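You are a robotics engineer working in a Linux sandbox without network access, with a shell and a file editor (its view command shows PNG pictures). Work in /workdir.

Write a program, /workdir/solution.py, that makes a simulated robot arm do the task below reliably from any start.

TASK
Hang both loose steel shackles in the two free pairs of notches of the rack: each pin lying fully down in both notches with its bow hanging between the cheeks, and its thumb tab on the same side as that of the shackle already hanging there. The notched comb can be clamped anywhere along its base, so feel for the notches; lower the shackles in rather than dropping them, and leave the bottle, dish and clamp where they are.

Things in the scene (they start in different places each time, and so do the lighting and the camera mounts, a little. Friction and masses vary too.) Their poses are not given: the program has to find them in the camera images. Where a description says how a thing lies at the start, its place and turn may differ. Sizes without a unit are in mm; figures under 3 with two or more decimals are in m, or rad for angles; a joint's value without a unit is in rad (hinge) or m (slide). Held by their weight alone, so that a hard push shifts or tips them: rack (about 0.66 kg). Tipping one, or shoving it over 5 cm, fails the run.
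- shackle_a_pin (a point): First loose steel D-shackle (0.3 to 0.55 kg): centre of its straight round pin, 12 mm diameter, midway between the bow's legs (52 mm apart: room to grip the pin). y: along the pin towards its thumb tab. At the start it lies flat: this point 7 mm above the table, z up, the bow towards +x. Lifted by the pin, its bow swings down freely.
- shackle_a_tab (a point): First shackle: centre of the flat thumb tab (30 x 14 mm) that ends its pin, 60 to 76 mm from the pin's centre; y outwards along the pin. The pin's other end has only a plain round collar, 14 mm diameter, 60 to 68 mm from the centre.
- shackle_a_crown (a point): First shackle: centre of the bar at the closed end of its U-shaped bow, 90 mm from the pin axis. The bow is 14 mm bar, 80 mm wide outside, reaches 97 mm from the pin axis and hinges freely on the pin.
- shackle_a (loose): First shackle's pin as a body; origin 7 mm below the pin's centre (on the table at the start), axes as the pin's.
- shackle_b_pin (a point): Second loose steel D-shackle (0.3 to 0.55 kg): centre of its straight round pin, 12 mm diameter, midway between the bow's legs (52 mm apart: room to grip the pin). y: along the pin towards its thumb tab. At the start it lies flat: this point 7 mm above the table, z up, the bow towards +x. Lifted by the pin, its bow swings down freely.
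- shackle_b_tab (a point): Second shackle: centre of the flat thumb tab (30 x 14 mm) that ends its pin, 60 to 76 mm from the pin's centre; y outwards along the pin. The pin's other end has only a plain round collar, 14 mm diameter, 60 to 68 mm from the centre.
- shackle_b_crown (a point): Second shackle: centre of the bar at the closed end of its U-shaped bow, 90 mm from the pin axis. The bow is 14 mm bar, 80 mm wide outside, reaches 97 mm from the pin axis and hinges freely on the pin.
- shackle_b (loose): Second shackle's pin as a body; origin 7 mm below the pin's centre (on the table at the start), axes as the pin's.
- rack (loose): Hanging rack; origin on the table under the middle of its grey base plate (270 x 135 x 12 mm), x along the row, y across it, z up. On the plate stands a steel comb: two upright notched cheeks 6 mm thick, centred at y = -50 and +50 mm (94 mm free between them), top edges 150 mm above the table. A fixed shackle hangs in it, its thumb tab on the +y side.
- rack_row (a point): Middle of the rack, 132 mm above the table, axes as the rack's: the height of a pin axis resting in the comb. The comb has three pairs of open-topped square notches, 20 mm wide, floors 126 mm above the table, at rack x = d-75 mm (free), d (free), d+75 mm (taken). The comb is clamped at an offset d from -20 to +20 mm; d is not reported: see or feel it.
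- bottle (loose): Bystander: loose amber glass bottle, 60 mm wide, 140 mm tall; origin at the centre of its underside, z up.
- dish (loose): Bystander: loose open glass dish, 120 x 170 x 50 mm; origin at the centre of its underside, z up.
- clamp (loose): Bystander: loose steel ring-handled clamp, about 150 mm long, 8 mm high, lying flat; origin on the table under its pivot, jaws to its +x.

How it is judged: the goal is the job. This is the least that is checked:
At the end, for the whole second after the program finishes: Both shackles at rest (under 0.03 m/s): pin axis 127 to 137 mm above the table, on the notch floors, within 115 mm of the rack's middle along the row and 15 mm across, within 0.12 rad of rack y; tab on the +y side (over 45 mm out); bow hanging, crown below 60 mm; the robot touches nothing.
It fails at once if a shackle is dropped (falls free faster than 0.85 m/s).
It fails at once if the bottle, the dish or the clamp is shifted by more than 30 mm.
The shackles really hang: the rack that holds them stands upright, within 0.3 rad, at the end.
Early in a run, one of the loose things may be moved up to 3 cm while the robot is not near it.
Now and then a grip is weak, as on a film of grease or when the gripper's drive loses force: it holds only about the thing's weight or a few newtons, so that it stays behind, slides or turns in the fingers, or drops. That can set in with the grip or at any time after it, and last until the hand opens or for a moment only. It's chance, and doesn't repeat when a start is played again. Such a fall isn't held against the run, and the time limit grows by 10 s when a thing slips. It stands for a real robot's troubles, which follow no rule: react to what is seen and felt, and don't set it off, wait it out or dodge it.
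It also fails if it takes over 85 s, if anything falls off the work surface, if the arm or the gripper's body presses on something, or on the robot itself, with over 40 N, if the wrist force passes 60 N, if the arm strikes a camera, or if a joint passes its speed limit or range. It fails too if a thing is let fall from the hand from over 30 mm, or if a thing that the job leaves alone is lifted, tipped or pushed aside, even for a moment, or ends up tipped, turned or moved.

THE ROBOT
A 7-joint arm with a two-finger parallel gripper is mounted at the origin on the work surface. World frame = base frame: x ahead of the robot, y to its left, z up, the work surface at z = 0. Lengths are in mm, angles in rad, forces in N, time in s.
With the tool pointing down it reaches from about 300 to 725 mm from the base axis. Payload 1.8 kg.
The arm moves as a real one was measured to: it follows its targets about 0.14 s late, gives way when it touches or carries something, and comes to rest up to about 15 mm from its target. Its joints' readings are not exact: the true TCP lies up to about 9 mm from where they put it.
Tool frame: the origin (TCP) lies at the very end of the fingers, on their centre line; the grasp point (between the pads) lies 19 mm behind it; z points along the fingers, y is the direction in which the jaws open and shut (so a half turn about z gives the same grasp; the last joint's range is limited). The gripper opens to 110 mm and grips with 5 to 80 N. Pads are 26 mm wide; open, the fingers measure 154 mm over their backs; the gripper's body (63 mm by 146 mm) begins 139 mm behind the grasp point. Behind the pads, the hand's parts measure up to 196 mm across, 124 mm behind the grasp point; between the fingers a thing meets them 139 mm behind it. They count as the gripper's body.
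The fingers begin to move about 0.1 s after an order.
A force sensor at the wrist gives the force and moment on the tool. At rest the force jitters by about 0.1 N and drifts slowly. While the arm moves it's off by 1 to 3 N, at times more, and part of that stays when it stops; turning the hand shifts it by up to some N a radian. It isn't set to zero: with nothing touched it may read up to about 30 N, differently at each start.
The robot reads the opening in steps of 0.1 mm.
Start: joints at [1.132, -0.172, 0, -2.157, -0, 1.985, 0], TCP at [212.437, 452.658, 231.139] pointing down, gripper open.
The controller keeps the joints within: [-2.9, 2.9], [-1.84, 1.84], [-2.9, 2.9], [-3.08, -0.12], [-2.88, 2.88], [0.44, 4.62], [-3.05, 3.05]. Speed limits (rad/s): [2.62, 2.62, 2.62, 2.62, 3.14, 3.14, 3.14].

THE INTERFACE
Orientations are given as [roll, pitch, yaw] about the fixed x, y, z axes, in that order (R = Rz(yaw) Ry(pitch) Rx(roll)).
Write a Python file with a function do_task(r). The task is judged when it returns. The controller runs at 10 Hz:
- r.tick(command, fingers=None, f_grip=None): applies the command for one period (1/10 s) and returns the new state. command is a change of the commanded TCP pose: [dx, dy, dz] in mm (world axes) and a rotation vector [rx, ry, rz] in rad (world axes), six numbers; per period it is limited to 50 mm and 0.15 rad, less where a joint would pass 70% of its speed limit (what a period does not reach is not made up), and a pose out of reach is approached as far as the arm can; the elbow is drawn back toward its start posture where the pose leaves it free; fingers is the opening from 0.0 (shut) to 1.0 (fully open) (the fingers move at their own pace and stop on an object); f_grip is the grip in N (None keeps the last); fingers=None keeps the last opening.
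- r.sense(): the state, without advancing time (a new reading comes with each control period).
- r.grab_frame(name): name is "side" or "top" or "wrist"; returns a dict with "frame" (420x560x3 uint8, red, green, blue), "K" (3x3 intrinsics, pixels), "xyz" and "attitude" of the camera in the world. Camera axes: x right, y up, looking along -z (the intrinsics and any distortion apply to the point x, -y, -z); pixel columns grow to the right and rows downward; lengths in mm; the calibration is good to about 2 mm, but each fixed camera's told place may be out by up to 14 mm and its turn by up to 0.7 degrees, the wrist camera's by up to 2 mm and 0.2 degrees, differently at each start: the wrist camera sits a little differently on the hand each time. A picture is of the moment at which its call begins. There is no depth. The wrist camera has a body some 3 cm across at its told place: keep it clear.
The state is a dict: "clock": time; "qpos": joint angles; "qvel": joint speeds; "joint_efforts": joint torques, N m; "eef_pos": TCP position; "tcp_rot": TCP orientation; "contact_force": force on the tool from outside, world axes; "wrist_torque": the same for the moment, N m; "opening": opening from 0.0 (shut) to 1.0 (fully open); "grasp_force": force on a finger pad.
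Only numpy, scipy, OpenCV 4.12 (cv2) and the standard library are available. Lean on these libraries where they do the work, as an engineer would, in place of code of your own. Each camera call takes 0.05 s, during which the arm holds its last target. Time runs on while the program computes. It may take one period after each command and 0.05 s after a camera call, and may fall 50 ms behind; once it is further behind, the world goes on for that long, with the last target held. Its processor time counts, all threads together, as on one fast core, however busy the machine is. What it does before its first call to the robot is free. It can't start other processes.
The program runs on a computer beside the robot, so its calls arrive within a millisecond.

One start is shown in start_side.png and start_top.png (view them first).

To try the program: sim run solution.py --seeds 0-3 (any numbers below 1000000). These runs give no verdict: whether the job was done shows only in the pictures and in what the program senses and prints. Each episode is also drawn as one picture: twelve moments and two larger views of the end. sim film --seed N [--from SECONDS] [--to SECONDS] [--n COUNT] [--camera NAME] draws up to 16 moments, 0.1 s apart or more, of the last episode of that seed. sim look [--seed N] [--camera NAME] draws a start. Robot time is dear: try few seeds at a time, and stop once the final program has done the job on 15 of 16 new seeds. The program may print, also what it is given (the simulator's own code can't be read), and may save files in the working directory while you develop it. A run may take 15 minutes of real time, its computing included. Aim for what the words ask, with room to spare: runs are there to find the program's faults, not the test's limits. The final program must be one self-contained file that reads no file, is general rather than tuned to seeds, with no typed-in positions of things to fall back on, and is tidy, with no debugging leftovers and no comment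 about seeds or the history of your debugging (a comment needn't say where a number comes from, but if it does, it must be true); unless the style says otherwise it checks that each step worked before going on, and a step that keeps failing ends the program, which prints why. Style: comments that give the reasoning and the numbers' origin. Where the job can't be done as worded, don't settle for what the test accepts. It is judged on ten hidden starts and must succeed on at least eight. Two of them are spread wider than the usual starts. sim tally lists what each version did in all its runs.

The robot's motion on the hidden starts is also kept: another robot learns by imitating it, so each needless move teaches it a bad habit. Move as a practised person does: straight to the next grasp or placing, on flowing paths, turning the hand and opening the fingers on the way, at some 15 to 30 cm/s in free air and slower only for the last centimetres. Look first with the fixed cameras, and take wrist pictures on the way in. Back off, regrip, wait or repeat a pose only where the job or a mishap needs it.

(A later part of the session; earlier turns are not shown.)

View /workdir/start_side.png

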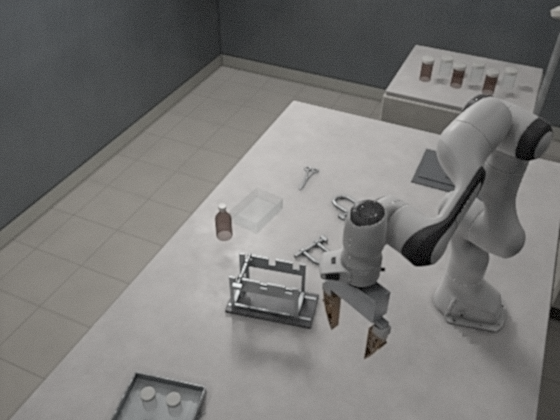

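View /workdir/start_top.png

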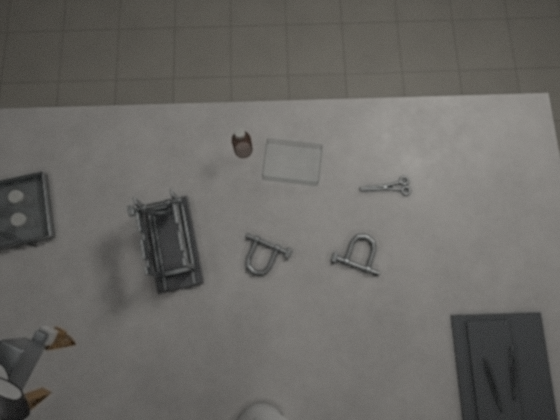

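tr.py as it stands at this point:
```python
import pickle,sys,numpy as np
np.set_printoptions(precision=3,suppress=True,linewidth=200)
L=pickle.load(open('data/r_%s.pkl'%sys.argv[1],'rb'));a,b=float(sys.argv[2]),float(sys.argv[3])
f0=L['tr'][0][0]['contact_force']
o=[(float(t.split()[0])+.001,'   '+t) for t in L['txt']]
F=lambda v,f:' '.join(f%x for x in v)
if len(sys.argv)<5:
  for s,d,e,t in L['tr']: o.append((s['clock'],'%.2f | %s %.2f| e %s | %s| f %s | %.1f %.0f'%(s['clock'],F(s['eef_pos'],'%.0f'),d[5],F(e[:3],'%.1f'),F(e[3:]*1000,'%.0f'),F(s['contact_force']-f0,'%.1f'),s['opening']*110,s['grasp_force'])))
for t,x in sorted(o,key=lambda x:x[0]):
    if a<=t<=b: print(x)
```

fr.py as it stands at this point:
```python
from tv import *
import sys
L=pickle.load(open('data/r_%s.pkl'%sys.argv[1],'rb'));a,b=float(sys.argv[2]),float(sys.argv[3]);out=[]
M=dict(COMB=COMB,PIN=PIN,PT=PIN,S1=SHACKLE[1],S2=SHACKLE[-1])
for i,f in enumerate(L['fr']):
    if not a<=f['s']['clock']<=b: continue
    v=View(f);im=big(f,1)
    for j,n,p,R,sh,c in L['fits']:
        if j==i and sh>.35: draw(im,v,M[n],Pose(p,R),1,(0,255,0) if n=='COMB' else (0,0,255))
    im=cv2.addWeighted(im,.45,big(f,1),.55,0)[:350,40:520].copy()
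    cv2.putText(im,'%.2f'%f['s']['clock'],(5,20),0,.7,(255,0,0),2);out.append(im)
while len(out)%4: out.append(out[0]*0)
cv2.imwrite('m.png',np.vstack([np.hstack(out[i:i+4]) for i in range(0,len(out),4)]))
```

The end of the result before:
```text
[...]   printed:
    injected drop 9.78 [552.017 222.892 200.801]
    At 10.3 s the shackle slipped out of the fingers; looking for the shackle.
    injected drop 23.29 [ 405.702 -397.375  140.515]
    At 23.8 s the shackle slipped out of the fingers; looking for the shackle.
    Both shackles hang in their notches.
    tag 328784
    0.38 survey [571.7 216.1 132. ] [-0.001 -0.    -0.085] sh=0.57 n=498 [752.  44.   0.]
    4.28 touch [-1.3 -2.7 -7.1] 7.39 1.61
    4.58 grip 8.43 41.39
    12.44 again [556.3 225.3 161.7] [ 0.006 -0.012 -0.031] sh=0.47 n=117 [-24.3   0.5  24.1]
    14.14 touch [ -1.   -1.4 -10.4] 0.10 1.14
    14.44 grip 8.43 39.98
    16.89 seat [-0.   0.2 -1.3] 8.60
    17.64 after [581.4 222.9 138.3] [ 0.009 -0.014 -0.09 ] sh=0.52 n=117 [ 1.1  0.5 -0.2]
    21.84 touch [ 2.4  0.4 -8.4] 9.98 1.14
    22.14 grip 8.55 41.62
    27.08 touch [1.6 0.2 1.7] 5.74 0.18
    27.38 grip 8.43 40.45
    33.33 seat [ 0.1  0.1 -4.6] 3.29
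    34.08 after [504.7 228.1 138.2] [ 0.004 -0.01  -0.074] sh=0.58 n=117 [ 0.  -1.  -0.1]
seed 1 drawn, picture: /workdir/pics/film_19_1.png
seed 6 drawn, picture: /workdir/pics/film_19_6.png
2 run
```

```bash
cd /workdir; python3 tr.py 328784 23.5 30 q; python3 fr.py 328784 24 29; cp m.png a.png; python3 fr.py 332518 8 14; python3 -c "
import cv2,numpy as np;cv2.imwrite('m.png',np.vstack([cv2.imread('a.png'),cv2.imread('m.png')]))"
```

View /workdir/m.png

```text
   24.64 comb [580.2 222.5 138.5] [ 0.009 -0.014 -0.085] sh=0.00 n=0 [ 434. -230.  266.]
   24.72 cand [ 365.2 -374.2    4.8] [ 0.029 -0.023 -2.836] sh=0.39 n=221 -1
   24.72 cand [ 699.  -328.4    6.9] [ 0.    -0.001  3.019] sh=0.15 n=203 1
   24.77 cand [ 351.3 -364.4    6.1] [-0.003  0.017 -2.793] sh=0.19 n=221 1
   24.77 cand [ 404.4 -406.1    7. ] [-0.006 -0.01  -0.81 ] sh=0.13 n=181 1
   24.83 cand [ 401.5 -327.     6. ] [-0.007 -0.007  1.401] sh=0.11 n=221 1
   24.83 cand [ 385.6 -464.7    6.6] [-0.002 -0.002 -2.994] sh=0.15 n=104 -1
   24.88 cand [ 323.6 -262.6    6.8] [ 0.004  0.01  -2.826] sh=0.11 n=206 1
   24.88 cand [ 461.6 -357.7    6.5] [-0.001 -0.007  0.76 ] sh=0.07 n=221 1
   25.43 shackle [ 365.1 -374.     3.8] [ 0.029 -0.023 -2.835] sh=0.40 n=221 247
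   25.78 shackle [ 364.  -373.3    3.4] [ 0.029 -0.023 -2.846] sh=0.39 n=221 199
   26.13 shackle [ 364.  -374.1    2.2] [ 0.029 -0.021 -2.829] sh=0.39 n=207 134
   26.48 shackle [ 360.5 -371.2    1.7] [ 0.03  -0.021 -2.794] sh=0.34 n=186 76
   27.08 touch [1.6 0.2 1.7] 5.74 0.18
   27.38 grip 8.43 40.45
   28.53 held [-2.7 -0.4 -7. ] [-3.137 -0.     1.567] sh=0.36 n=69
```

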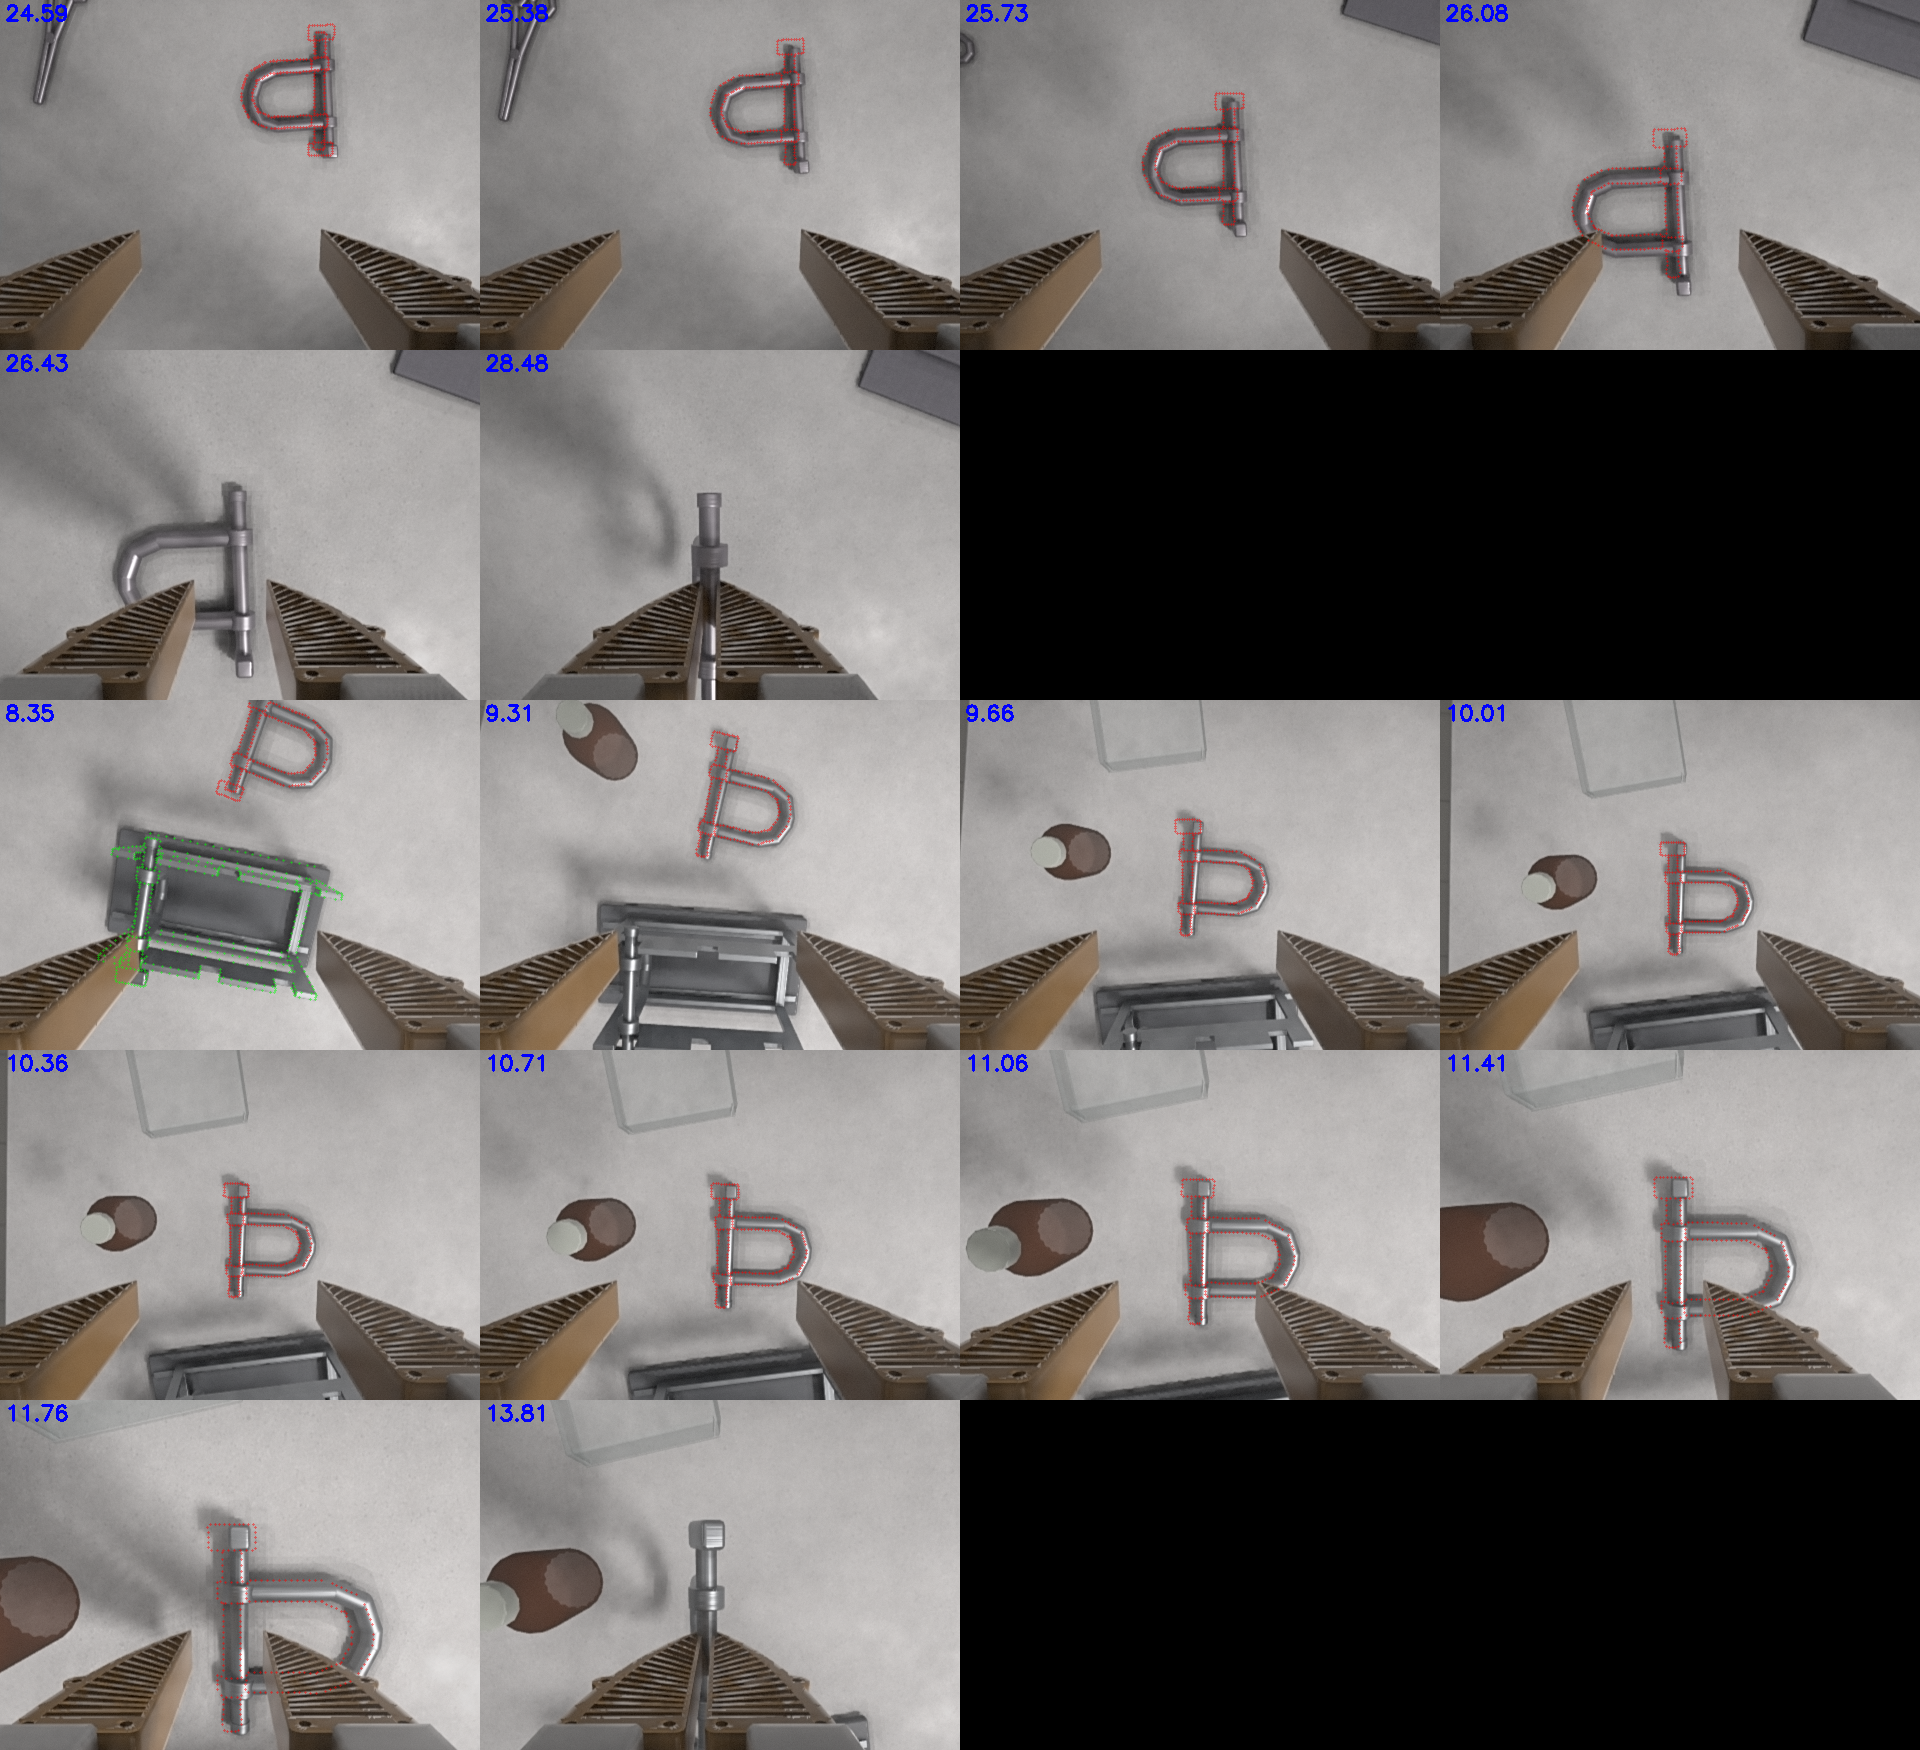

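View /workdir/pics/film_19_6.png

```bash
cd /workdir; cat vis.py mot.py > full.py; cat -n full.py | sed -n '1,165p;255,375p'
```

```bash
cd /workdir; sed -n '/---- taking a shackle/,$p' mot.py; ls data old
```

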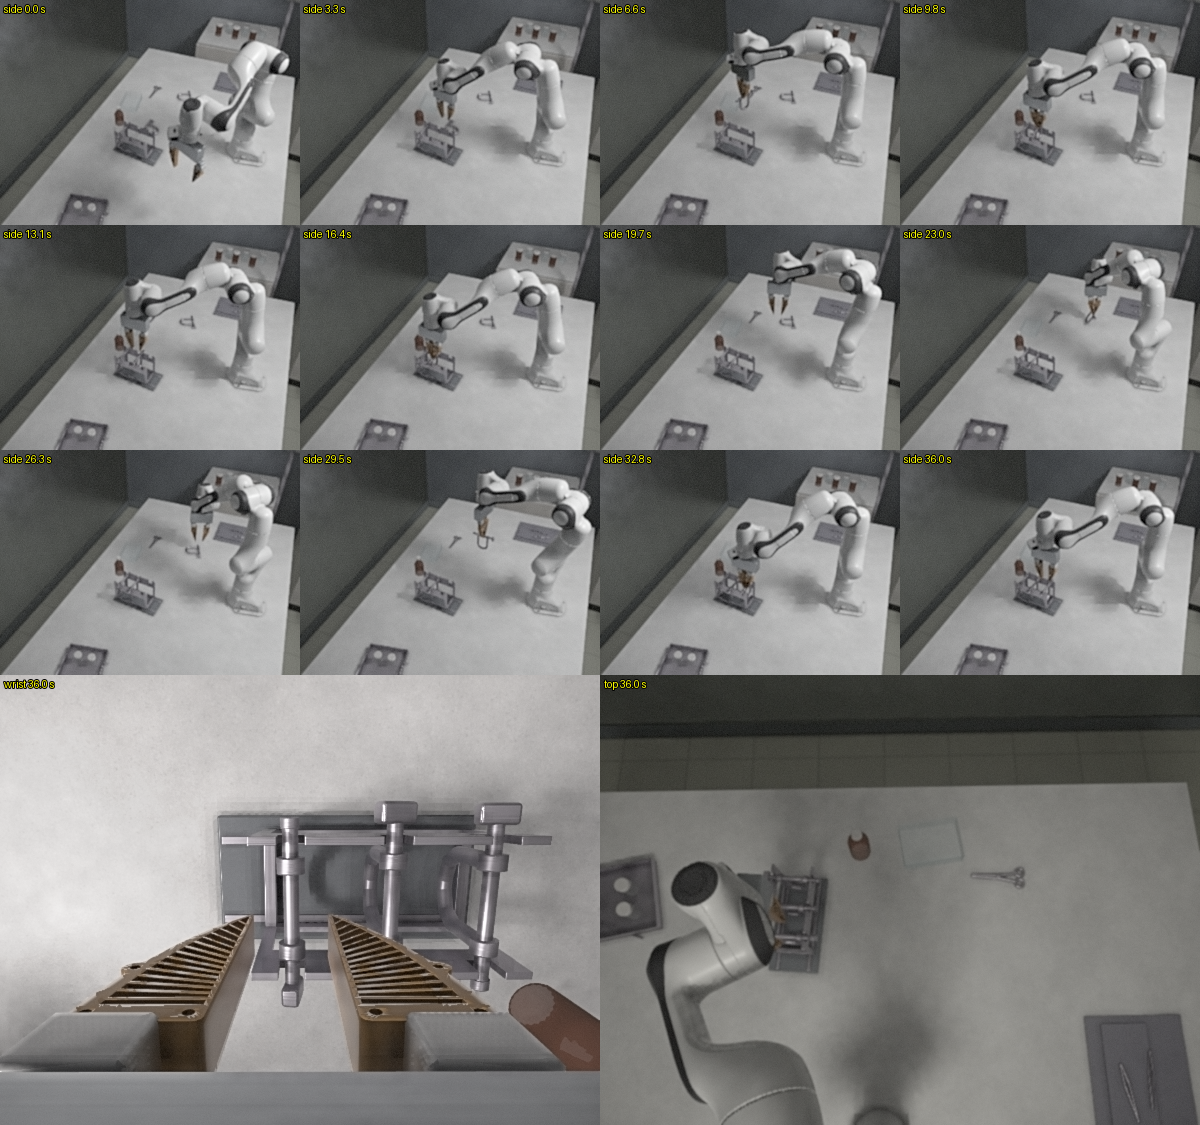

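```text
     1	"""Hang two loose D-shackles in the free notches of the rack.
     2	
     3	The top camera finds the rack and the shackles roughly. Wire models of them are then fitted to
     4	wrist pictures taken on the way in. The wrist camera shares the joints' reading errors with the
     5	hand, so those errors cancel as the hand comes near. Touch has the last word on height: the table
     6	under the fingertips, the notch floors under the pin.
     7	
     8	Units are mm, rad, N and s. Sizes come from the task's description unless marked "measured".
     9	"""
    10	import itertools
    11	from collections import namedtuple
    12	
    13	import cv2
    14	import numpy as np
    15	from scipy.ndimage import maximum_filter
    16	from scipy.spatial.transform import Rotation
    17	
    18	cv2.setNumThreads(1)  # the time of all threads is charged, so more of them gain nothing
    19	
    20	UP = np.array([0.0, 0.0, 1.0])
    21	PIN_ON_TABLE = 7.0      # height of the pin's axis when the shackle lies flat
    22	PIN_IN_NOTCH = 132.0    # ... and when it lies on the notch floors
    23	NOTCH_DEPTH = 24.0      # cheek tops at 150, floors at 126
    24	BOW_REACH = 97.0        # from the pin's axis to the far side of the crown
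    25	FREE_NOTCHES = (0.0, -75.0)  # along the row from the comb's middle, in the order they are filled
    26	FULL_OPENING = 110.0
    27	
    28	# How far a fit may plausibly be off its guess in x, y, z and in the turns about them.
    29	FLAT_SLACK = (10, 10, 1, 0.003, 0.003, 0.2)  # where height and tilt are better known than seen
    30	SLACK = (10, 10, 6, 0.01, 0.01, 0.1)        # the wrist camera sees the joints' errors in both
    31	ASKEW_SLACK = (10, 10, 6, 0.08, 0.08, 0.1)  # a fallen shackle may rest on something
    32	GRIP_SLACK = (3, 3, 1, 0.03, 0.03, 0.01)    # the pads leave a pin little play
    33	PART_SLACK = (1, 1, 0.3, 0.001, 0.001, 0.01)  # for a part of a thing already fitted
    34	# Reach and turns of a search about a guess. The wide one covers the top camera's error, up to
    35	# some 30 mm, and a thing having been moved by as much again.
    36	WIDE = (60, np.linspace(-0.36, 0.36, 13))
    37	NARROW = (6, (0.0,))
    38	
    39	Pose = namedtuple("Pose", "p R")
    40	Fit = namedtuple("Fit", "pose share count")  # share of the `count` visible points found on edges
    41	Shackle = namedtuple("Shackle", "pose side")  # bow towards +x (1), -x (-1) or hanging (0)
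    42	
    43	
    44	def convincing(fit, share=0.35, count=80):
    45	    return fit.share > share and fit.count > count
    46	
    47	
    48	def rot_z(angle):
    49	    return Rotation.from_rotvec(angle * UP).as_matrix()
    50	
    51	
    52	def half_turned(pose):
    53	    return Pose(pose.p, pose.R * [-1, -1, 1])
    54	
    55	
    56	def heading(vector):
    57	    return np.arctan2(vector[1], vector[0])
    58	
    59	
    60	def wrap(angle):
    61	    return (angle + np.pi) % (2 * np.pi) - np.pi
    62	
    63	
    64	def unit(vector):
    65	    return vector / np.maximum(np.linalg.norm(vector, axis=-1, keepdims=True), 1e-9)
    66	
    67	
    68	def corners(*spans):
    69	    return np.array(list(itertools.product(*spans)), float)
    70	
    71	
    72	# ---------------------------------------------------------------------------------- wire models
    73	
    74	class Model:
    75	    """Points along a thing's sharp edges and round bars, and the boxes that can hide them."""
    76	
    77	    def __init__(self):
    78	        self.samples = np.zeros((0, 8))  # place, direction, radius (0 on a sharp edge), rim flag
    79	        self.solids = np.zeros((0, 3, 2))
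    80	
    81	    def line(self, *points, radius=0.0, step=4.0, rim=False):
    82	        """Add an edge or a round bar. A `rim` is known to be darker than what lies outside it."""
    83	        for a, b in zip(np.array(points, float), np.array(points[1:], float)):
    84	            n = max(1, round(np.linalg.norm(b - a) / step))
    85	            places = a + np.outer((np.arange(n) + 0.5) / n, b - a)
    86	            for side in (1, -1) if radius else (1,):  # a round bar has an outline on either side
    87	                rows = np.c_[places, np.tile(np.r_[side * unit(b - a), radius, rim], (n, 1))]
    88	                self.samples = np.r_[self.samples, rows]
    89	
    90	    def solid(self, *spans):
    91	        self.solids = np.r_[self.solids, [np.sort(spans)]]
    92	
    93	    def visible(self, eye):
    94	        """The outline seen from `eye`: points, their edges' directions and their rim flags."""
    95	        place, along, radius, rim = np.hsplit(self.samples, [3, 6, 7])
    96	        points = place + radius * unit(np.cross(along, eye - place))
    97	        # Slab test of each line of sight; boxes shrink a little so as not to hide their own edges.
    98	        slabs = self.solids + [0.3, -0.3]
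    99	        enter, leave = 0.0, 1.0
   100	        for k in range(3):
   101	            low, high = (slabs[:, k].T[..., None] - points[:, k]) / (eye[k] - points[:, k] + 1e-9)
   102	            enter = np.maximum(enter, np.minimum(low, high))
   103	            leave = np.minimum(leave, np.maximum(low, high))
   104	        seen = ~(enter < leave).any(axis=0)
   105	        return points[seen], along[seen], rim[seen] > 0
   106	
   107	
   108	def add_tab(model, x=0.0, rim=False):
   109	    model.line((x + 15, 60, 6), (x + 15, 76, 6), (x - 15, 76, 6), (x - 15, 60, 6), step=3, rim=rim)
   110	    model.line((x - 15, 60, 6), (x + 15, 60, 6))
   111	    model.solid((x - 15, x + 15), (60, 76), (-6, 6))  # 6 rather than 7: its edges are rounded
   112	    return model
   113	
   114	
   115	def add_pin(model, x=0.0, rim=False):
   116	    """A pin along y with its collar, its tab and the bow's two eyes (20 mm across, measured)."""
   117	    for y0, y1, radius in ((-68, -60, 7), (-60, -40, 6), (-40, -26, 10), (-26, 26, 6),
   118	                           (26, 40, 10), (40, 60, 6)):
   119	        model.line((x, y0, 0), (x, y1, 0), radius=radius, rim=rim)
   120	        core = 0.7 * radius  # the square that fits inside the round section
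   121	        model.solid((x - core, x + core), (y0, y1), (-core, core))
   122	    for y, radius in ((-68, 7), (-40, 10), (-26, 10), (26, 10), (40, 10)):
   123	        model.line(*[(x + radius * np.sin(a), y, radius * np.cos(a)) for a in np.linspace(-1, 1, 6)])
   124	    return add_tab(model, x, rim)
   125	
   126	
   127	def shackle_model(side):
   128	    """A lying shackle about its pin's centre, the bow towards +x (side 1) or -x (turned over)."""
   129	    model = add_pin(Model(), rim=True)
   130	    half = [(side * x, y, 0) for x, y in ((10, 33), (62, 33), (82, 23.5), (90, 6))]  # measured
   131	    model.line(*half, *[(x, -y, z) for x, y, z in half[::-1]], radius=7.0, rim=True)
   132	    return model
   133	
   134	
   135	def comb_model():
   136	    """The comb with its fixed shackle, about the place of a pin in the middle notches.
   137	
   138	    Of the base plate only the middle of the long edges is used, which looks the same wherever
   139	    the comb is clamped. The comb's length, windows and cross bars are measured.
   140	    """
   141	    model = Model()
   142	    table, plate, sill, lintel, floor, top = np.array([0, 12, 28, 100, 126, 150]) - PIN_IN_NOTCH
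   143	    model.solid((-115, 115), (-67.5, 67.5), (table, plate))
   144	    for side in (-1, 1):
   145	        faces = (47 * side, 53 * side)
   146	        model.line((-110, 67.5 * side, plate), (110, 67.5 * side, plate), step=10)
   147	        model.solid((-105, 105), faces, (lintel, floor))
   148	        model.solid((-105, 105), faces, (plate, sill))
   149	        for x0, x1 in ((-105, -85), (-65, -10), (10, 65), (85, 105)):  # the teeth
   150	            model.solid((x0, x1), faces, (floor - 1, top))
   151	            for y in faces:
   152	                model.line((x0, y, floor), (x0, y, top), (x1, y, top), (x1, y, floor), step=8)
   153	            for x in (x0, x1):
   154	                model.line((x, faces[0], top), (x, faces[1], top), step=2)
   155	        for y in faces:
   156	            model.line((-93, y, sill), (-93, y, lintel), (93, y, lintel), (93, y, sill),
   157	                       (-93, y, sill), step=16)
   158	            for x in (-105, 105):
   159	                model.line((x, y, sill), (x, y, floor), step=16)
   160	        for end in (-1, 1):
   161	            model.solid((93 * end, 105 * end), faces, (plate, floor))
   162	        model.solid((93 * side, 105 * side), (-47, 47), (plate, sill))
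   163	        for x in (93 * side, 105 * side):
   164	            model.line((x, -47, sill), (x, 47, sill), step=8)
   165	    return add_pin(model, 75.0)
   255	        rows, best = np.arange(len(pixels)), merit.argmax(axis=1)
   256	        a, b, c = (across[rows, best + k] for k in (0, 2, 4))
   257	        vertex = np.clip((c - a) / np.maximum(2 * (2 * b - a - c), 1e-6), -0.5, 0.5)
   258	        return np.where(merit[rows, best] > 0, offsets[best + 2] + vertex, np.nan)
   259	
   260	    def refine(self, model, start, slack):
   261	        """Pull the model onto the edges by robust Gauss-Newton steps.
   262	
   263	        `slack` says how far each of x, y, z and the turns about them may plausibly be off.
   264	        """
   265	        arms, along, rim = self.outline(model, start)
   266	        seen = self.read(self.clear, self.project(start.p + arms)[None], cv2.INTER_NEAREST)[0] > 0
   267	        arms, along, rim = arms[seen], along[seen], rim[seen]
   268	        if len(arms) < 12:
   269	            return Fit(start, 0.0, len(arms))
   270	        change = np.zeros(6)
   271	        for reach in (5, 4, 3, 2, 2):
   272	            turn = Rotation.from_rotvec(change[3:]).as_matrix()
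   273	            turned = arms @ turn.T
   274	            points = start.p + change[:3] + turned
   275	            pixels, normals = self.project(points), self.normals(points, along @ turn.T)
   276	            gaps = self.edge_gaps(pixels, normals, rim, reach)
   277	            found = np.isfinite(gaps)
   278	            per_mm = ((self.project(points + np.eye(3)[:, None]) - pixels) * normals).sum(axis=2).T
   279	            jacobian, gaps = np.c_[per_mm, np.cross(turned, per_mm)][found], gaps[found]
   280	            prior, step = 1 / np.square(slack), np.zeros(6)
   281	            for _ in range(3):
   282	                # Cauchy weights; the 0.3 allows for neighbouring points erring together.
   283	                weighted = 0.3 * jacobian.T / (1 + ((gaps - jacobian @ step) / (0.35 * reach)) ** 2)
   284	                step = np.linalg.solve(weighted @ jacobian + np.diag(prior),
   285	                                       weighted @ gaps - prior * change)
   286	            change += step
   287	        share = np.sum(np.abs(gaps - jacobian @ step) < 1.0) / len(arms)
   288	        pose = Pose(start.p + change[:3], Rotation.from_rotvec(change[3:]).as_matrix() @ start.R)
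   289	        return Fit(pose, share, len(arms))
   290	
   291	    def locate(self, model, guess, slack, reach=0.0, turns=(0.0,)):
   292	        """The best fit at the guess or, given a `reach`, anywhere that near it."""
   293	        starts = [guess] + (self.search(model, guess, reach, turns) if reach else [])
   294	        fits = [self.refine(model, start, slack) for start in starts]
   295	        # The root of the count keeps a lucky match of a few points from winning.
   296	        return max(fits, key=lambda fit: fit.share * np.sqrt(fit.count))
   297	
   298	    def tab_vote(self, pin):
   299	        """Above zero if the tab is at the end where this pose has it, below if at the other."""
   300	        here, there = (self.refine(TAB, pose, PART_SLACK) for pose in (pin, half_turned(pin)))
   301	        return here.share - there.share if min(here.count, there.count) >= 12 else 0.0
   302	
   303	
   304	class TableMap:
   305	    """A picture from above redrawn as a plan of the table, in which to find things from scratch."""
   306	
   307	    CELL = 4.0
   308	
   309	    def __init__(self, view, slack):
   310	        self.view, self.slack = view, slack
   311	        x, y = np.meshgrid(np.arange(100, 940, self.CELL), np.arange(-700, 700, self.CELL))
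   312	        self.places = np.dstack([x, y, np.zeros_like(x)])
   313	        pixels = view.project(self.places + PIN_ON_TABLE * UP).astype(np.float32)
   314	        light = cv2.remap(view.light, pixels, None, cv2.INTER_LINEAR, None, cv2.BORDER_REPLICATE)
   315	        self.clear = view.read(view.clear, pixels, cv2.INTER_NEAREST)
   316	        self.plan = np.clip((light - 3) * 96, 0, 255).astype(np.uint8)  # log(20..275) to bytes
   317	        self.in_reach = (np.hypot(x, y) > 250) & (np.hypot(x, y) < 790)
   318	
   319	    def matches(self, image, template, angles, keep):
   320	        """Places and turns at which the square template correlates best with the image."""
   321	        half = len(template) // 2
   322	        image = cv2.copyMakeBorder(image, *[half] * 4, cv2.BORDER_REPLICATE)
   323	        scores = np.array([
   324	            cv2.matchTemplate(image, cv2.warpAffine(
   325	                template, cv2.getRotationMatrix2D((half, half), -np.degrees(a), 1), template.shape),
   326	                cv2.TM_CCORR) for a in angles])
   327	        best = scores.max(axis=0)
   328	        peaks = np.argwhere((best == maximum_filter(best, 13)) & self.in_reach)
   329	        peaks = sorted(map(tuple, peaks), key=lambda cell: -best[cell])[:keep]
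   330	        return [Pose(self.places[cell], rot_z(angles[scores[:, cell[0], cell[1]].argmax()]))
   331	                for cell in peaks]
   332	
   333	    @staticmethod
   334	    def against_surround(shape, rim):
   335	        """A template that rewards the shape and penalises a rim of so many cells around it."""
   336	        disc = cv2.getStructuringElement(cv2.MORPH_ELLIPSE, (2 * rim + 1, 2 * rim + 1))
   337	        surround = cv2.dilate(shape, disc) - shape
   338	        return shape / shape.sum() - surround / surround.sum()
   339	
   340	    def find_comb(self, side_view):
   341	        """The rack is a dark oblong. Only the fixed shackle tells which way round it stands,
   342	        so the side camera has a vote in that too."""
   343	        plate = np.zeros((91, 91), np.float32)
   344	        plate[45 - 18:45 + 19, 45 - 34:45 + 35] = 1  # the base plate in cells, rounded up
   345	        spots = self.matches(-self.plan.astype(np.float32), self.against_surround(plate, 6),
   346	                             np.linspace(-np.pi / 2, np.pi / 2, 18, endpoint=False), keep=2)
   347	        fits = [self.view.locate(COMB, Pose(spot.p + PIN_IN_NOTCH * UP, rot_z(flip) @ spot.R),
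   348	                                 self.slack, 45, np.linspace(-0.15, 0.15, 7))
   349	                for spot in spots for flip in (0, np.pi)]
   350	
   351	        def merit(fit):
   352	            from_side = side_view.locate(COMB, fit.pose, self.slack, 60)
   353	            return sum(whole.share + view.refine(PIN, Pose(whole.pose.p + 75 * whole.pose.R[:, 0],
   354	                                                           whole.pose.R), PART_SLACK).share
   355	                       for view, whole in ((self.view, fit), (side_view, from_side)))
   356	
   357	        return max(sorted(fits, key=lambda fit: -fit.share)[:2], key=merit)
   358	
   359	    def find_bottle(self):
   360	        """The bottle is the largest dark red patch; None if there is no such patch."""
   361	        colour = self.view.read(self.view.frame, self.view.project(self.places + 70 * UP))
   362	        red, green, blue = cv2.split(colour.astype(np.float32))
   363	        # With the table taken as grey, green lies nearer blue than red in the amber glass,
   364	        # unlike in the orange fingers.
   365	        red, blue = (c * np.median(green) / np.median(c) for c in (red, blue))
   366	        amber = (red > 1.15 * green) & (red - green > 1.5 * (green - blue))
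   367	        cover = cv2.blur(amber.astype(np.float32), (15, 15))  # 15 cells: the bottle's width
   368	        cell = np.unravel_index(cover.argmax(), cover.shape)
   369	        return self.places[cell] if cover[cell] > 0.2 else None
   370	
   371	    def find_shackles(self, comb, sides):
   372	        """The shackles lying outside the rack with their bows on one of `sides`, clearest first."""
   373	        # Steel shows brighter or darker than the table, whose own shade is the local median.
   374	        contrast = cv2.absdiff(self.plan, cv2.medianBlur(self.plan, 21)).astype(np.float32)
   375	        middle = np.array([35.0, 0.0, 0.0])  # turning about here keeps the template small
```

```text
    # ---- taking a shackle

    def reach(self, shackle, yaw):
        """Come down astride the pin, correcting by sight. Returns the shackle as last seen."""
        arm = self.arm
        # A lying pin is so low that the fingertips must go right down to the table, slowly for
        # the last 14 mm. A hanging pin is taken 10 mm up the pads, by sight alone.
        depth, feel = (PIN_ON_TABLE + OVERRUN, OVERRUN + 14) if shackle.side else (10, 0)

        def goal(pin):
            turn = wrap(2 * (heading(pin.R[:, 1]) - yaw)) / 2
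            return np.r_[pin.p - depth * UP, 0, 0, yaw + turn]

        change = goal(shackle.pose) - arm.goal
        risen = max([arm.now] + [s.end for s in arm.strokes])
        across = self.when_clear(stroke(change * LEVEL, arm.now), risen, 20, 60)
        arm.add(across)
        down = stroke((change[2] + feel) * HEIGHT, 0, DOWN_SPEED)
        # Ending 0.7 s after the level stroke leaves about the last 80 mm straight down.
        down = down._replace(start=max(arm.now, across.end + 0.7 - down.duration))
        self.plan_descent(self.when_clear(down, across.end, 25, 90), feel)

        seen, sure, tab_votes = False, False, 0.0
        next_look, forces = across.end - 0.7, [arm.force[2]]
        while arm.busy:
            height = arm.hand.p[2] - shackle.pose.p[2]
            if height < 190:  # before the fingers pass the rack's top; wide, they hide less
                arm.opening_order = GRASP_OPENING
            if arm.now >= next_look and height > 22:
                view, _ = arm.look()
                next_look = arm.now + LOOK_EVERY
                search = NARROW if sure or not shackle.side else WIDE  # never as far as the next pin
                fit = view.locate(SHACKLE[shackle.side], shackle.pose,
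                                  SLACK if shackle.side else FLAT_SLACK, *search)
                DEBUG('shackle', fit, round(height))
                if convincing(fit, count=80 if shackle.side else 40):
                    seen, sure = True, seen and agree(fit.pose, shackle.pose)
                    shackle = shackle._replace(pose=fit.pose)
                    tab_votes += view.tab_vote(fit.pose)
                    arm.steer(goal(fit.pose))
            if not seen and height < 60:
                raise Mishap("the wrist camera does not show the shackle where it was")
            arm.tick(trimming=1.0 if height > 5 else LEVEL)
            # The sensor errs by 1 to 3 N in motion, at times by more while the arm is fast.
            if arm.force[2] - np.median(forces[-8:]) > (3 if height < 3 else 10):
                break
            forces.append(arm.force[2])
        arm.rest()
        DEBUG('touch', (arm.hand.p - shackle.pose.p) @ shackle.pose.R, arm.force[2] - np.median(forces[-8:]), tab_votes)
        if arm.hand.p[2] > shackle.pose.p[2] + 5:
            raise Mishap("the fingers met something before they were astride the pin")
        if shackle.side and tab_votes < -0.3:  # it fell with its other face up than was thought
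            return Shackle(half_turned(shackle.pose), -shackle.side)
        return shackle

    def grip(self, shackle):
        arm = self.arm
        arm.opening_order = 0.0
        for _ in range(10):  # closing takes 0.3 s (measured)
            arm.dwell(0.1)
            if arm.opening < ON_PIN[1]:
                break
        DEBUG('grip', arm.opening, arm.state["grasp_force"])
        if not ON_PIN[0] < arm.opening < ON_PIN[1]:
            raise Mishap(f"the fingers closed to {arm.opening:.1f} mm, so not on the pin")
        # Closing has centred the pin between the pads and laid it along them.
        along, _, deep = (shackle.pose.p - arm.hand.p) @ arm.hand.R
        if shackle.side and deep > -2 * PIN_ON_TABLE:  # flat on the table: touch knows best
            deep = -PIN_ON_TABLE
        tab = np.sign(shackle.pose.R[:, 1] @ arm.hand.R[:, 0])
        self.held = Pose(np.array([along, 0, deep]), np.array([[0, tab, 0], [tab, 0, 0], [0, 0, -1]]))

    # ---- carrying and hanging it

    def pin(self, hand):
        return Pose(hand.p + hand.R @ self.held.p, hand.R @ self.held.R)

    def pin_height(self):
        """How far the held pin is above its seat."""
        return self.pin(self.arm.hand).p[2] - self.notch_place(self.free[0])[2]

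    def hold_on(self, trimming=1.0):
        self.arm.tick(trimming)
        if self.arm.opening < ON_PIN[0]:
            raise Mishap("the shackle slipped out of the fingers")

    def setting_over(self, height):
        """The hand's setting that holds the pin square across the rack, `height` over its seat."""
        yaw, notch = self.arm.goal[5], self.free[0]
        tab = hand_rotation([0, 0, 0, 0, 0, yaw]) @ self.held.R[:, 1]
        setting = np.r_[np.zeros(5), yaw + wrap(heading(self.comb.R[:, 1]) - heading(tab))]
        # The turn has to go the way round that the last joint allows.
        setting[5] = next(iter(self.hanging_yaws(tab, yaw, notch)), setting[5])
        setting[:3] = self.notch_place(notch) + height * UP - hand_rotation(setting) @ self.held.p
        return setting

    def sight_pin(self, view, hand):
        """Update where the pin sits in the fingers, then blank the shackle out of the view."""
        # The fingers hide all but one end, too little to tell from the rack's steel behind it.
        if not self.over_rack(hand.p, 60):
            pin = self.pin(hand)
            fit = max((view.refine(PIN_OVER_TABLE, Pose(pin.p + slide * pin.R[:, 1], pin.R), GRIP_SLACK)
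                       for slide in (0, -4, 4, -8, 8)), key=lambda f: f.share)
            held = Pose((fit.pose.p - hand.p) @ hand.R, hand.R.T @ fit.pose.R)
            DEBUG('held', Fit(held, *fit[1:]))
            # It is midway between the pads, give or take the camera's 2 mm and 0.2 degrees.
            if convincing(fit, 0.5, 25) and abs(held.p[1]) < 3:
                self.held = held
        pin = self.pin(hand)
        view.hide(pin.p + PIN_BOX @ pin.R.T)
        view.hide(pin.p + corners((-22, 22), (-42, 42), (-BOW_REACH, 0)) @ pin.R.T)

    def sight_comb(self, view, search):
        """Update the comb's pose; False if this view does not show it well."""
        fit = view.locate(COMB, self.comb, SLACK, *search)
        DEBUG('comb', fit, self.arm.hand.p.round())
        found = convincing(fit, 0.48, 150)
        if found:
            self.comb = fit.pose
        return found

    def carry(self, shackle):
        """Lift, swing over the rack and lower the bow between the cheeks, correcting by sight."""
        arm = self.arm
        # From the table the crown must pass 20 mm over the cheeks; on the rack only the pin must.
        over = RACK_TOP - PIN_IN_NOTCH + 20 + (BOW_REACH if shackle.side else 16)
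        feel = OVERRUN + NOTCH_DEPTH + 6  # slow from 6 mm above the notch's mouth
        change = self.setting_over(over) - arm.goal
        arm.trim[2] += SAG
        lift = stroke(change * HEIGHT, arm.now, 200)
        arm.add(lift)
        # After 0.8 s of lifting the crown has left the table and can sweep nothing along.
        across = self.when_clear(stroke(change * LEVEL, min(arm.now + 0.8, lift.end)), lift.end,
                                 BOW_REACH + 8, 90)
        arm.add(across)
        self.plan_descent(stroke((feel - OVERRUN - over) * HEIGHT, across.end - 0.25, 130), feel)

        seen, sure = not shackle.side, False  # a shackle found on the rack was seen with it
        next_look, forces = arm.now + 1.1, []  # the first look is for the pin, once off the table
        while arm.now < across.end or (arm.busy and self.pin_height() > NOTCH_DEPTH + 12):
            if arm.now >= next_look:
                view, hand = arm.look()
                next_look = max(arm.now + LOOK_EVERY, across.end - 0.8)  # the rack comes in sight
                self.sight_pin(view, hand)
                before = self.comb
                if arm.now > across.end - 0.8 and self.sight_comb(view, NARROW if sure else WIDE):
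                    seen, sure = True, seen and agree(self.comb, before)
                arm.steer(self.setting_over(-OVERRUN))
                if not seen and arm.now > across.end:
                    raise Failure("the wrist camera does not show the rack where it was")
            self.hold_on()
            if arm.now < across.end:
                forces.append(arm.force)
                self.carrying_force = np.median(forces[-10:], axis=0)
            elif arm.force[2] - self.carrying_force[2] > 7:  # well over its 3 N error in motion
                arm.rest()  # the bow has caught on a cheek

    def feel_down(self):
        """Go on down until the rack bears the pin."""
        arm = self.arm
        forces, heights = [arm.force[2]], [self.pin_height()]
        while arm.busy:
            self.hold_on(trimming=LEVEL)
            # 2.5 N is most of the lightest shackle's weight. Short of the floors the hand must
            # have stopped too, or the pin is only brushing a notch's side.
            height, borne = self.pin_height(), arm.force[2] - np.median(forces[:8])
            if borne > 2.5 and (height < 3 or heights[-1] - height < 0.7):
                break
            forces.append(arm.force[2])
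            heights.append(height)
        arm.rest()
        DEBUG('seat', (self.pin(arm.hand).p - self.notch_place(self.free[0])) @ self.comb.R, arm.force[2] - np.median(forces[:8]))

    def seat(self):
        """Lower the pin onto the notch floors. If it stops on the cheeks, feel along the row."""
        arm = self.arm
        self.feel_down()
        # The pin has 8 mm of play in a notch, so probes 6 mm apart cannot step over it.
        probes, offset = iter((6, -6, 12, -12)), np.zeros(3)
        for tries in itertools.count():
            height = self.pin_height()
            bow_caught = height > NOTCH_DEPTH + 12
            if tries == ATTEMPTS and bow_caught:
                raise Failure("the bow keeps catching on a cheek")
            # Up to 16 mm high, a pin that has turned in the fingers has one end on a floor and
            # settles when let go. One that stays on top of the cheeks is set down to be regripped.
            if height < 16 or tries == ATTEMPTS:
                break
            print(f"At {arm.now:.1f} s the pin stopped {height:.0f} mm high; feeling for the notch.")
            if bow_caught:  # the rounded bow is pushed towards the gap: go with it
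                offset[1] += 6 * np.sign((arm.force - self.carrying_force) @ self.comb.R[:, 1])
            else:
                offset[0] = next(probes)
            arm.steer(arm.goal + 10 * HEIGHT)  # lift off first: the rack slides easily
            while arm.busy:
                self.hold_on()
            view, hand = arm.look()
            self.sight_pin(view, hand)
            self.sight_comb(view, WIDE)
            change = self.setting_over(-OVERRUN) - arm.goal
            change[:3] += self.comb.R @ offset
            across = stroke(change * LEVEL, arm.now)
            arm.add(across, stroke(change * HEIGHT, across.end, FEEL_SPEED))
            self.feel_down()
        if self.pin_height() < -NOTCH_DEPTH / 2:
            raise Failure("the pin met no notch floor, so letting go would drop it")

    def ends_on_comb(self, pin):
        """The two points of the pin that belong on the cheeks, in the comb's frame."""
        return (pin.p + np.outer((-50, 50), pin.R[:, 1]) - self.comb.p) @ self.comb.R

    def notch_holding(self, pin):
        """The free notch in which this pin lies with both ends down and its tab to +y, if any."""
        ends = self.ends_on_comb(pin)
        for notch in self.free:
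            # 4 mm of play along the row and 7 across, plus 3 for sight; half the notch's depth.
            if np.all(np.abs(ends - [(notch, -50, 0), (notch, 50, 0)]) < (7, 10, NOTCH_DEPTH / 2)):
                return notch
        return None

    def release(self):
        """Let go, and check on the way up that the shackle has stayed in its notch."""
        arm = self.arm
        pin = self.pin(arm.hand)
        arm.opening_order = GRASP_OPENING
        arm.trim[2] -= SAG
        for _ in range(10):
            arm.dwell(0.1)
            if arm.opening > ON_PIN[1] + 5:
                break
        else:
            raise Failure("the fingers do not open")
        arm.add(stroke(75 * HEIGHT, arm.now))  # fingertips to 50 mm above the cheeks
        while arm.busy and arm.hand.p[2] < pin.p[2] + 5:
            arm.tick()
        view, _ = arm.look()
        self.sight_comb(view, NARROW)
        fit = view.locate(PIN, self.resting(pin), FLAT_SLACK, *NARROW)
        DEBUG('after', fit, (fit.pose.p - self.notch_place(self.free[0])) @ self.comb.R)
        notch = self.notch_holding(fit.pose) if convincing(fit, 0.3, 40) else None
        if notch is None:
            raise Mishap("the released pin is not seen in its notch")
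        return notch

    # ---- after a mishap

    def find_again(self, others):
        """Look for a lost shackle: from just above, then from higher, then with the arm aside."""
        arm = self.arm
        arm.brake()
        arm.opening_order = GRASP_OPENING
        arm.dwell(0.3)
        high = RACK_TOP + 80
        if arm.goal[2] < 70:  # it has probably just stayed behind
            view = self.look_from(arm.goal * LEVEL + 90 * HEIGHT)
            found = self.find_on_table(TableMap(view, SLACK), others)
            if found and np.linalg.norm((found.pose.p - arm.hand.p)[:2]) < 60:
                return found
        view = self.look_from(arm.goal * LEVEL + max(high, arm.goal[2]) * HEIGHT)
        self.sight_comb(view, WIDE)  # a falling shackle can shift the rack
        found = (self.find_on_table(TableMap(view, ASKEW_SLACK), others)
                 or self.find_on_table(self.top_map(), others) or self.find_on_rack(view))
        if not found:
            view = self.look_from(np.r_[self.notch_place(self.free[0])[:2], arm.goal[2:]])
            self.sight_comb(view, WIDE)
            found = self.find_on_table(TableMap(view, ASKEW_SLACK), others) or self.find_on_rack(view)
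        if not found:
            arm.steer(self.home)  # where the arm hides nothing from the top camera
            arm.finish()
            table = self.top_map()
            # If it fell on the other shackle, the two may show as one: take that one.
            found = self.find_on_table(table, others) or self.find_on_table(table, [])
        if not found:
            raise Failure("no camera shows the lost shackle in a place where it can be gripped")
        return found

    def look_from(self, setting):
        arm = self.arm
        arm.steer(setting)
        while arm.busy:
            if arm.hand.p[2] > RACK_TOP + 30:  # clear of everything, so open wide to see more
                arm.opening_order = FULL_OPENING
            arm.tick()
        return arm.look()[0]

    def find_on_table(self, table, others):
        """The clearest lying shackle that is none of the `others`, if there is one."""
        found = table.find_shackles(self.comb, sides=(1, -1))
        for other in others:
            gaps = [np.linalg.norm(f.pose.p - other.pose.p) for f in found]
            if gaps and min(gaps) < WIDE[0]:
                del found[np.argmin(gaps)]
        return found[0] if found else None

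    def find_on_rack(self, view):
        """The shackle whose pin lies across the cheeks, in a notch or on top, if there is one."""
        for taken in {75.0, *FREE_NOTCHES} - set(self.free):
            view.hide(self.notch_place(taken) + PIN_BOX @ self.comb.R.T)
        fits = []
        for x in (-75, -25, 25, 75):  # four searches of 30 mm reach cover the comb
            guess = Pose(self.notch_place(x) + NOTCH_DEPTH / 2 * UP, self.comb.R)
            for pose in view.search(PIN, guess, 30, np.linspace(-0.5, 0.5, 15)):
                pose = view.refine(PIN, self.resting(pose), FLAT_SLACK).pose
                fits.append(view.locate(PIN, self.resting(pose), FLAT_SLACK, *NARROW))
        fit = max(fits, key=lambda f: f.share * np.sqrt(f.count))
        DEBUG('again', fit, (fit.pose.p - self.comb.p) @ self.comb.R)
        return Shackle(fit.pose, 0) if convincing(fit, 0.4, 50) else None

    def resting(self, pin):
        """The pin with each end at the height the comb gives it: sight is poor at judging that."""
        ends = self.ends_on_comb(pin)
        in_notch = np.abs(ends[:, :1] - self.free).min(axis=1) < 9  # its centre is past the corner
        ends[:, 2] = np.where(in_notch, 0, NOTCH_DEPTH)
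        axis = unit(ends[1] - ends[0])
        sideways = unit(np.cross(axis, UP))
        return Pose(self.comb.p + self.comb.R @ ends.mean(axis=0),
                    self.comb.R @ np.c_[sideways, axis, np.cross(sideways, axis)])


def do_task(r):
    try:
        Job(r).run()
        print("Both shackles hang in their notches.")
    except Failure as failure:
        print(f"Stopped: {failure}.")
data:
p_332518.pkl
p_343053.pkl
q0.pkl
r_315369.pkl
r_328784.pkl
r_332518.pkl
r_336466.pkl
r_337350.pkl
r_343053.pkl
r_350848.pkl
r_356475.pkl
r_365324.pkl

old:
r_315369.pkl
r_328784.pkl
r_332518.pkl
r_336466.pkl
r_337350.pkl
r_343053.pkl
r_350848.pkl
r_356475.pkl
r_365324.pkl
```

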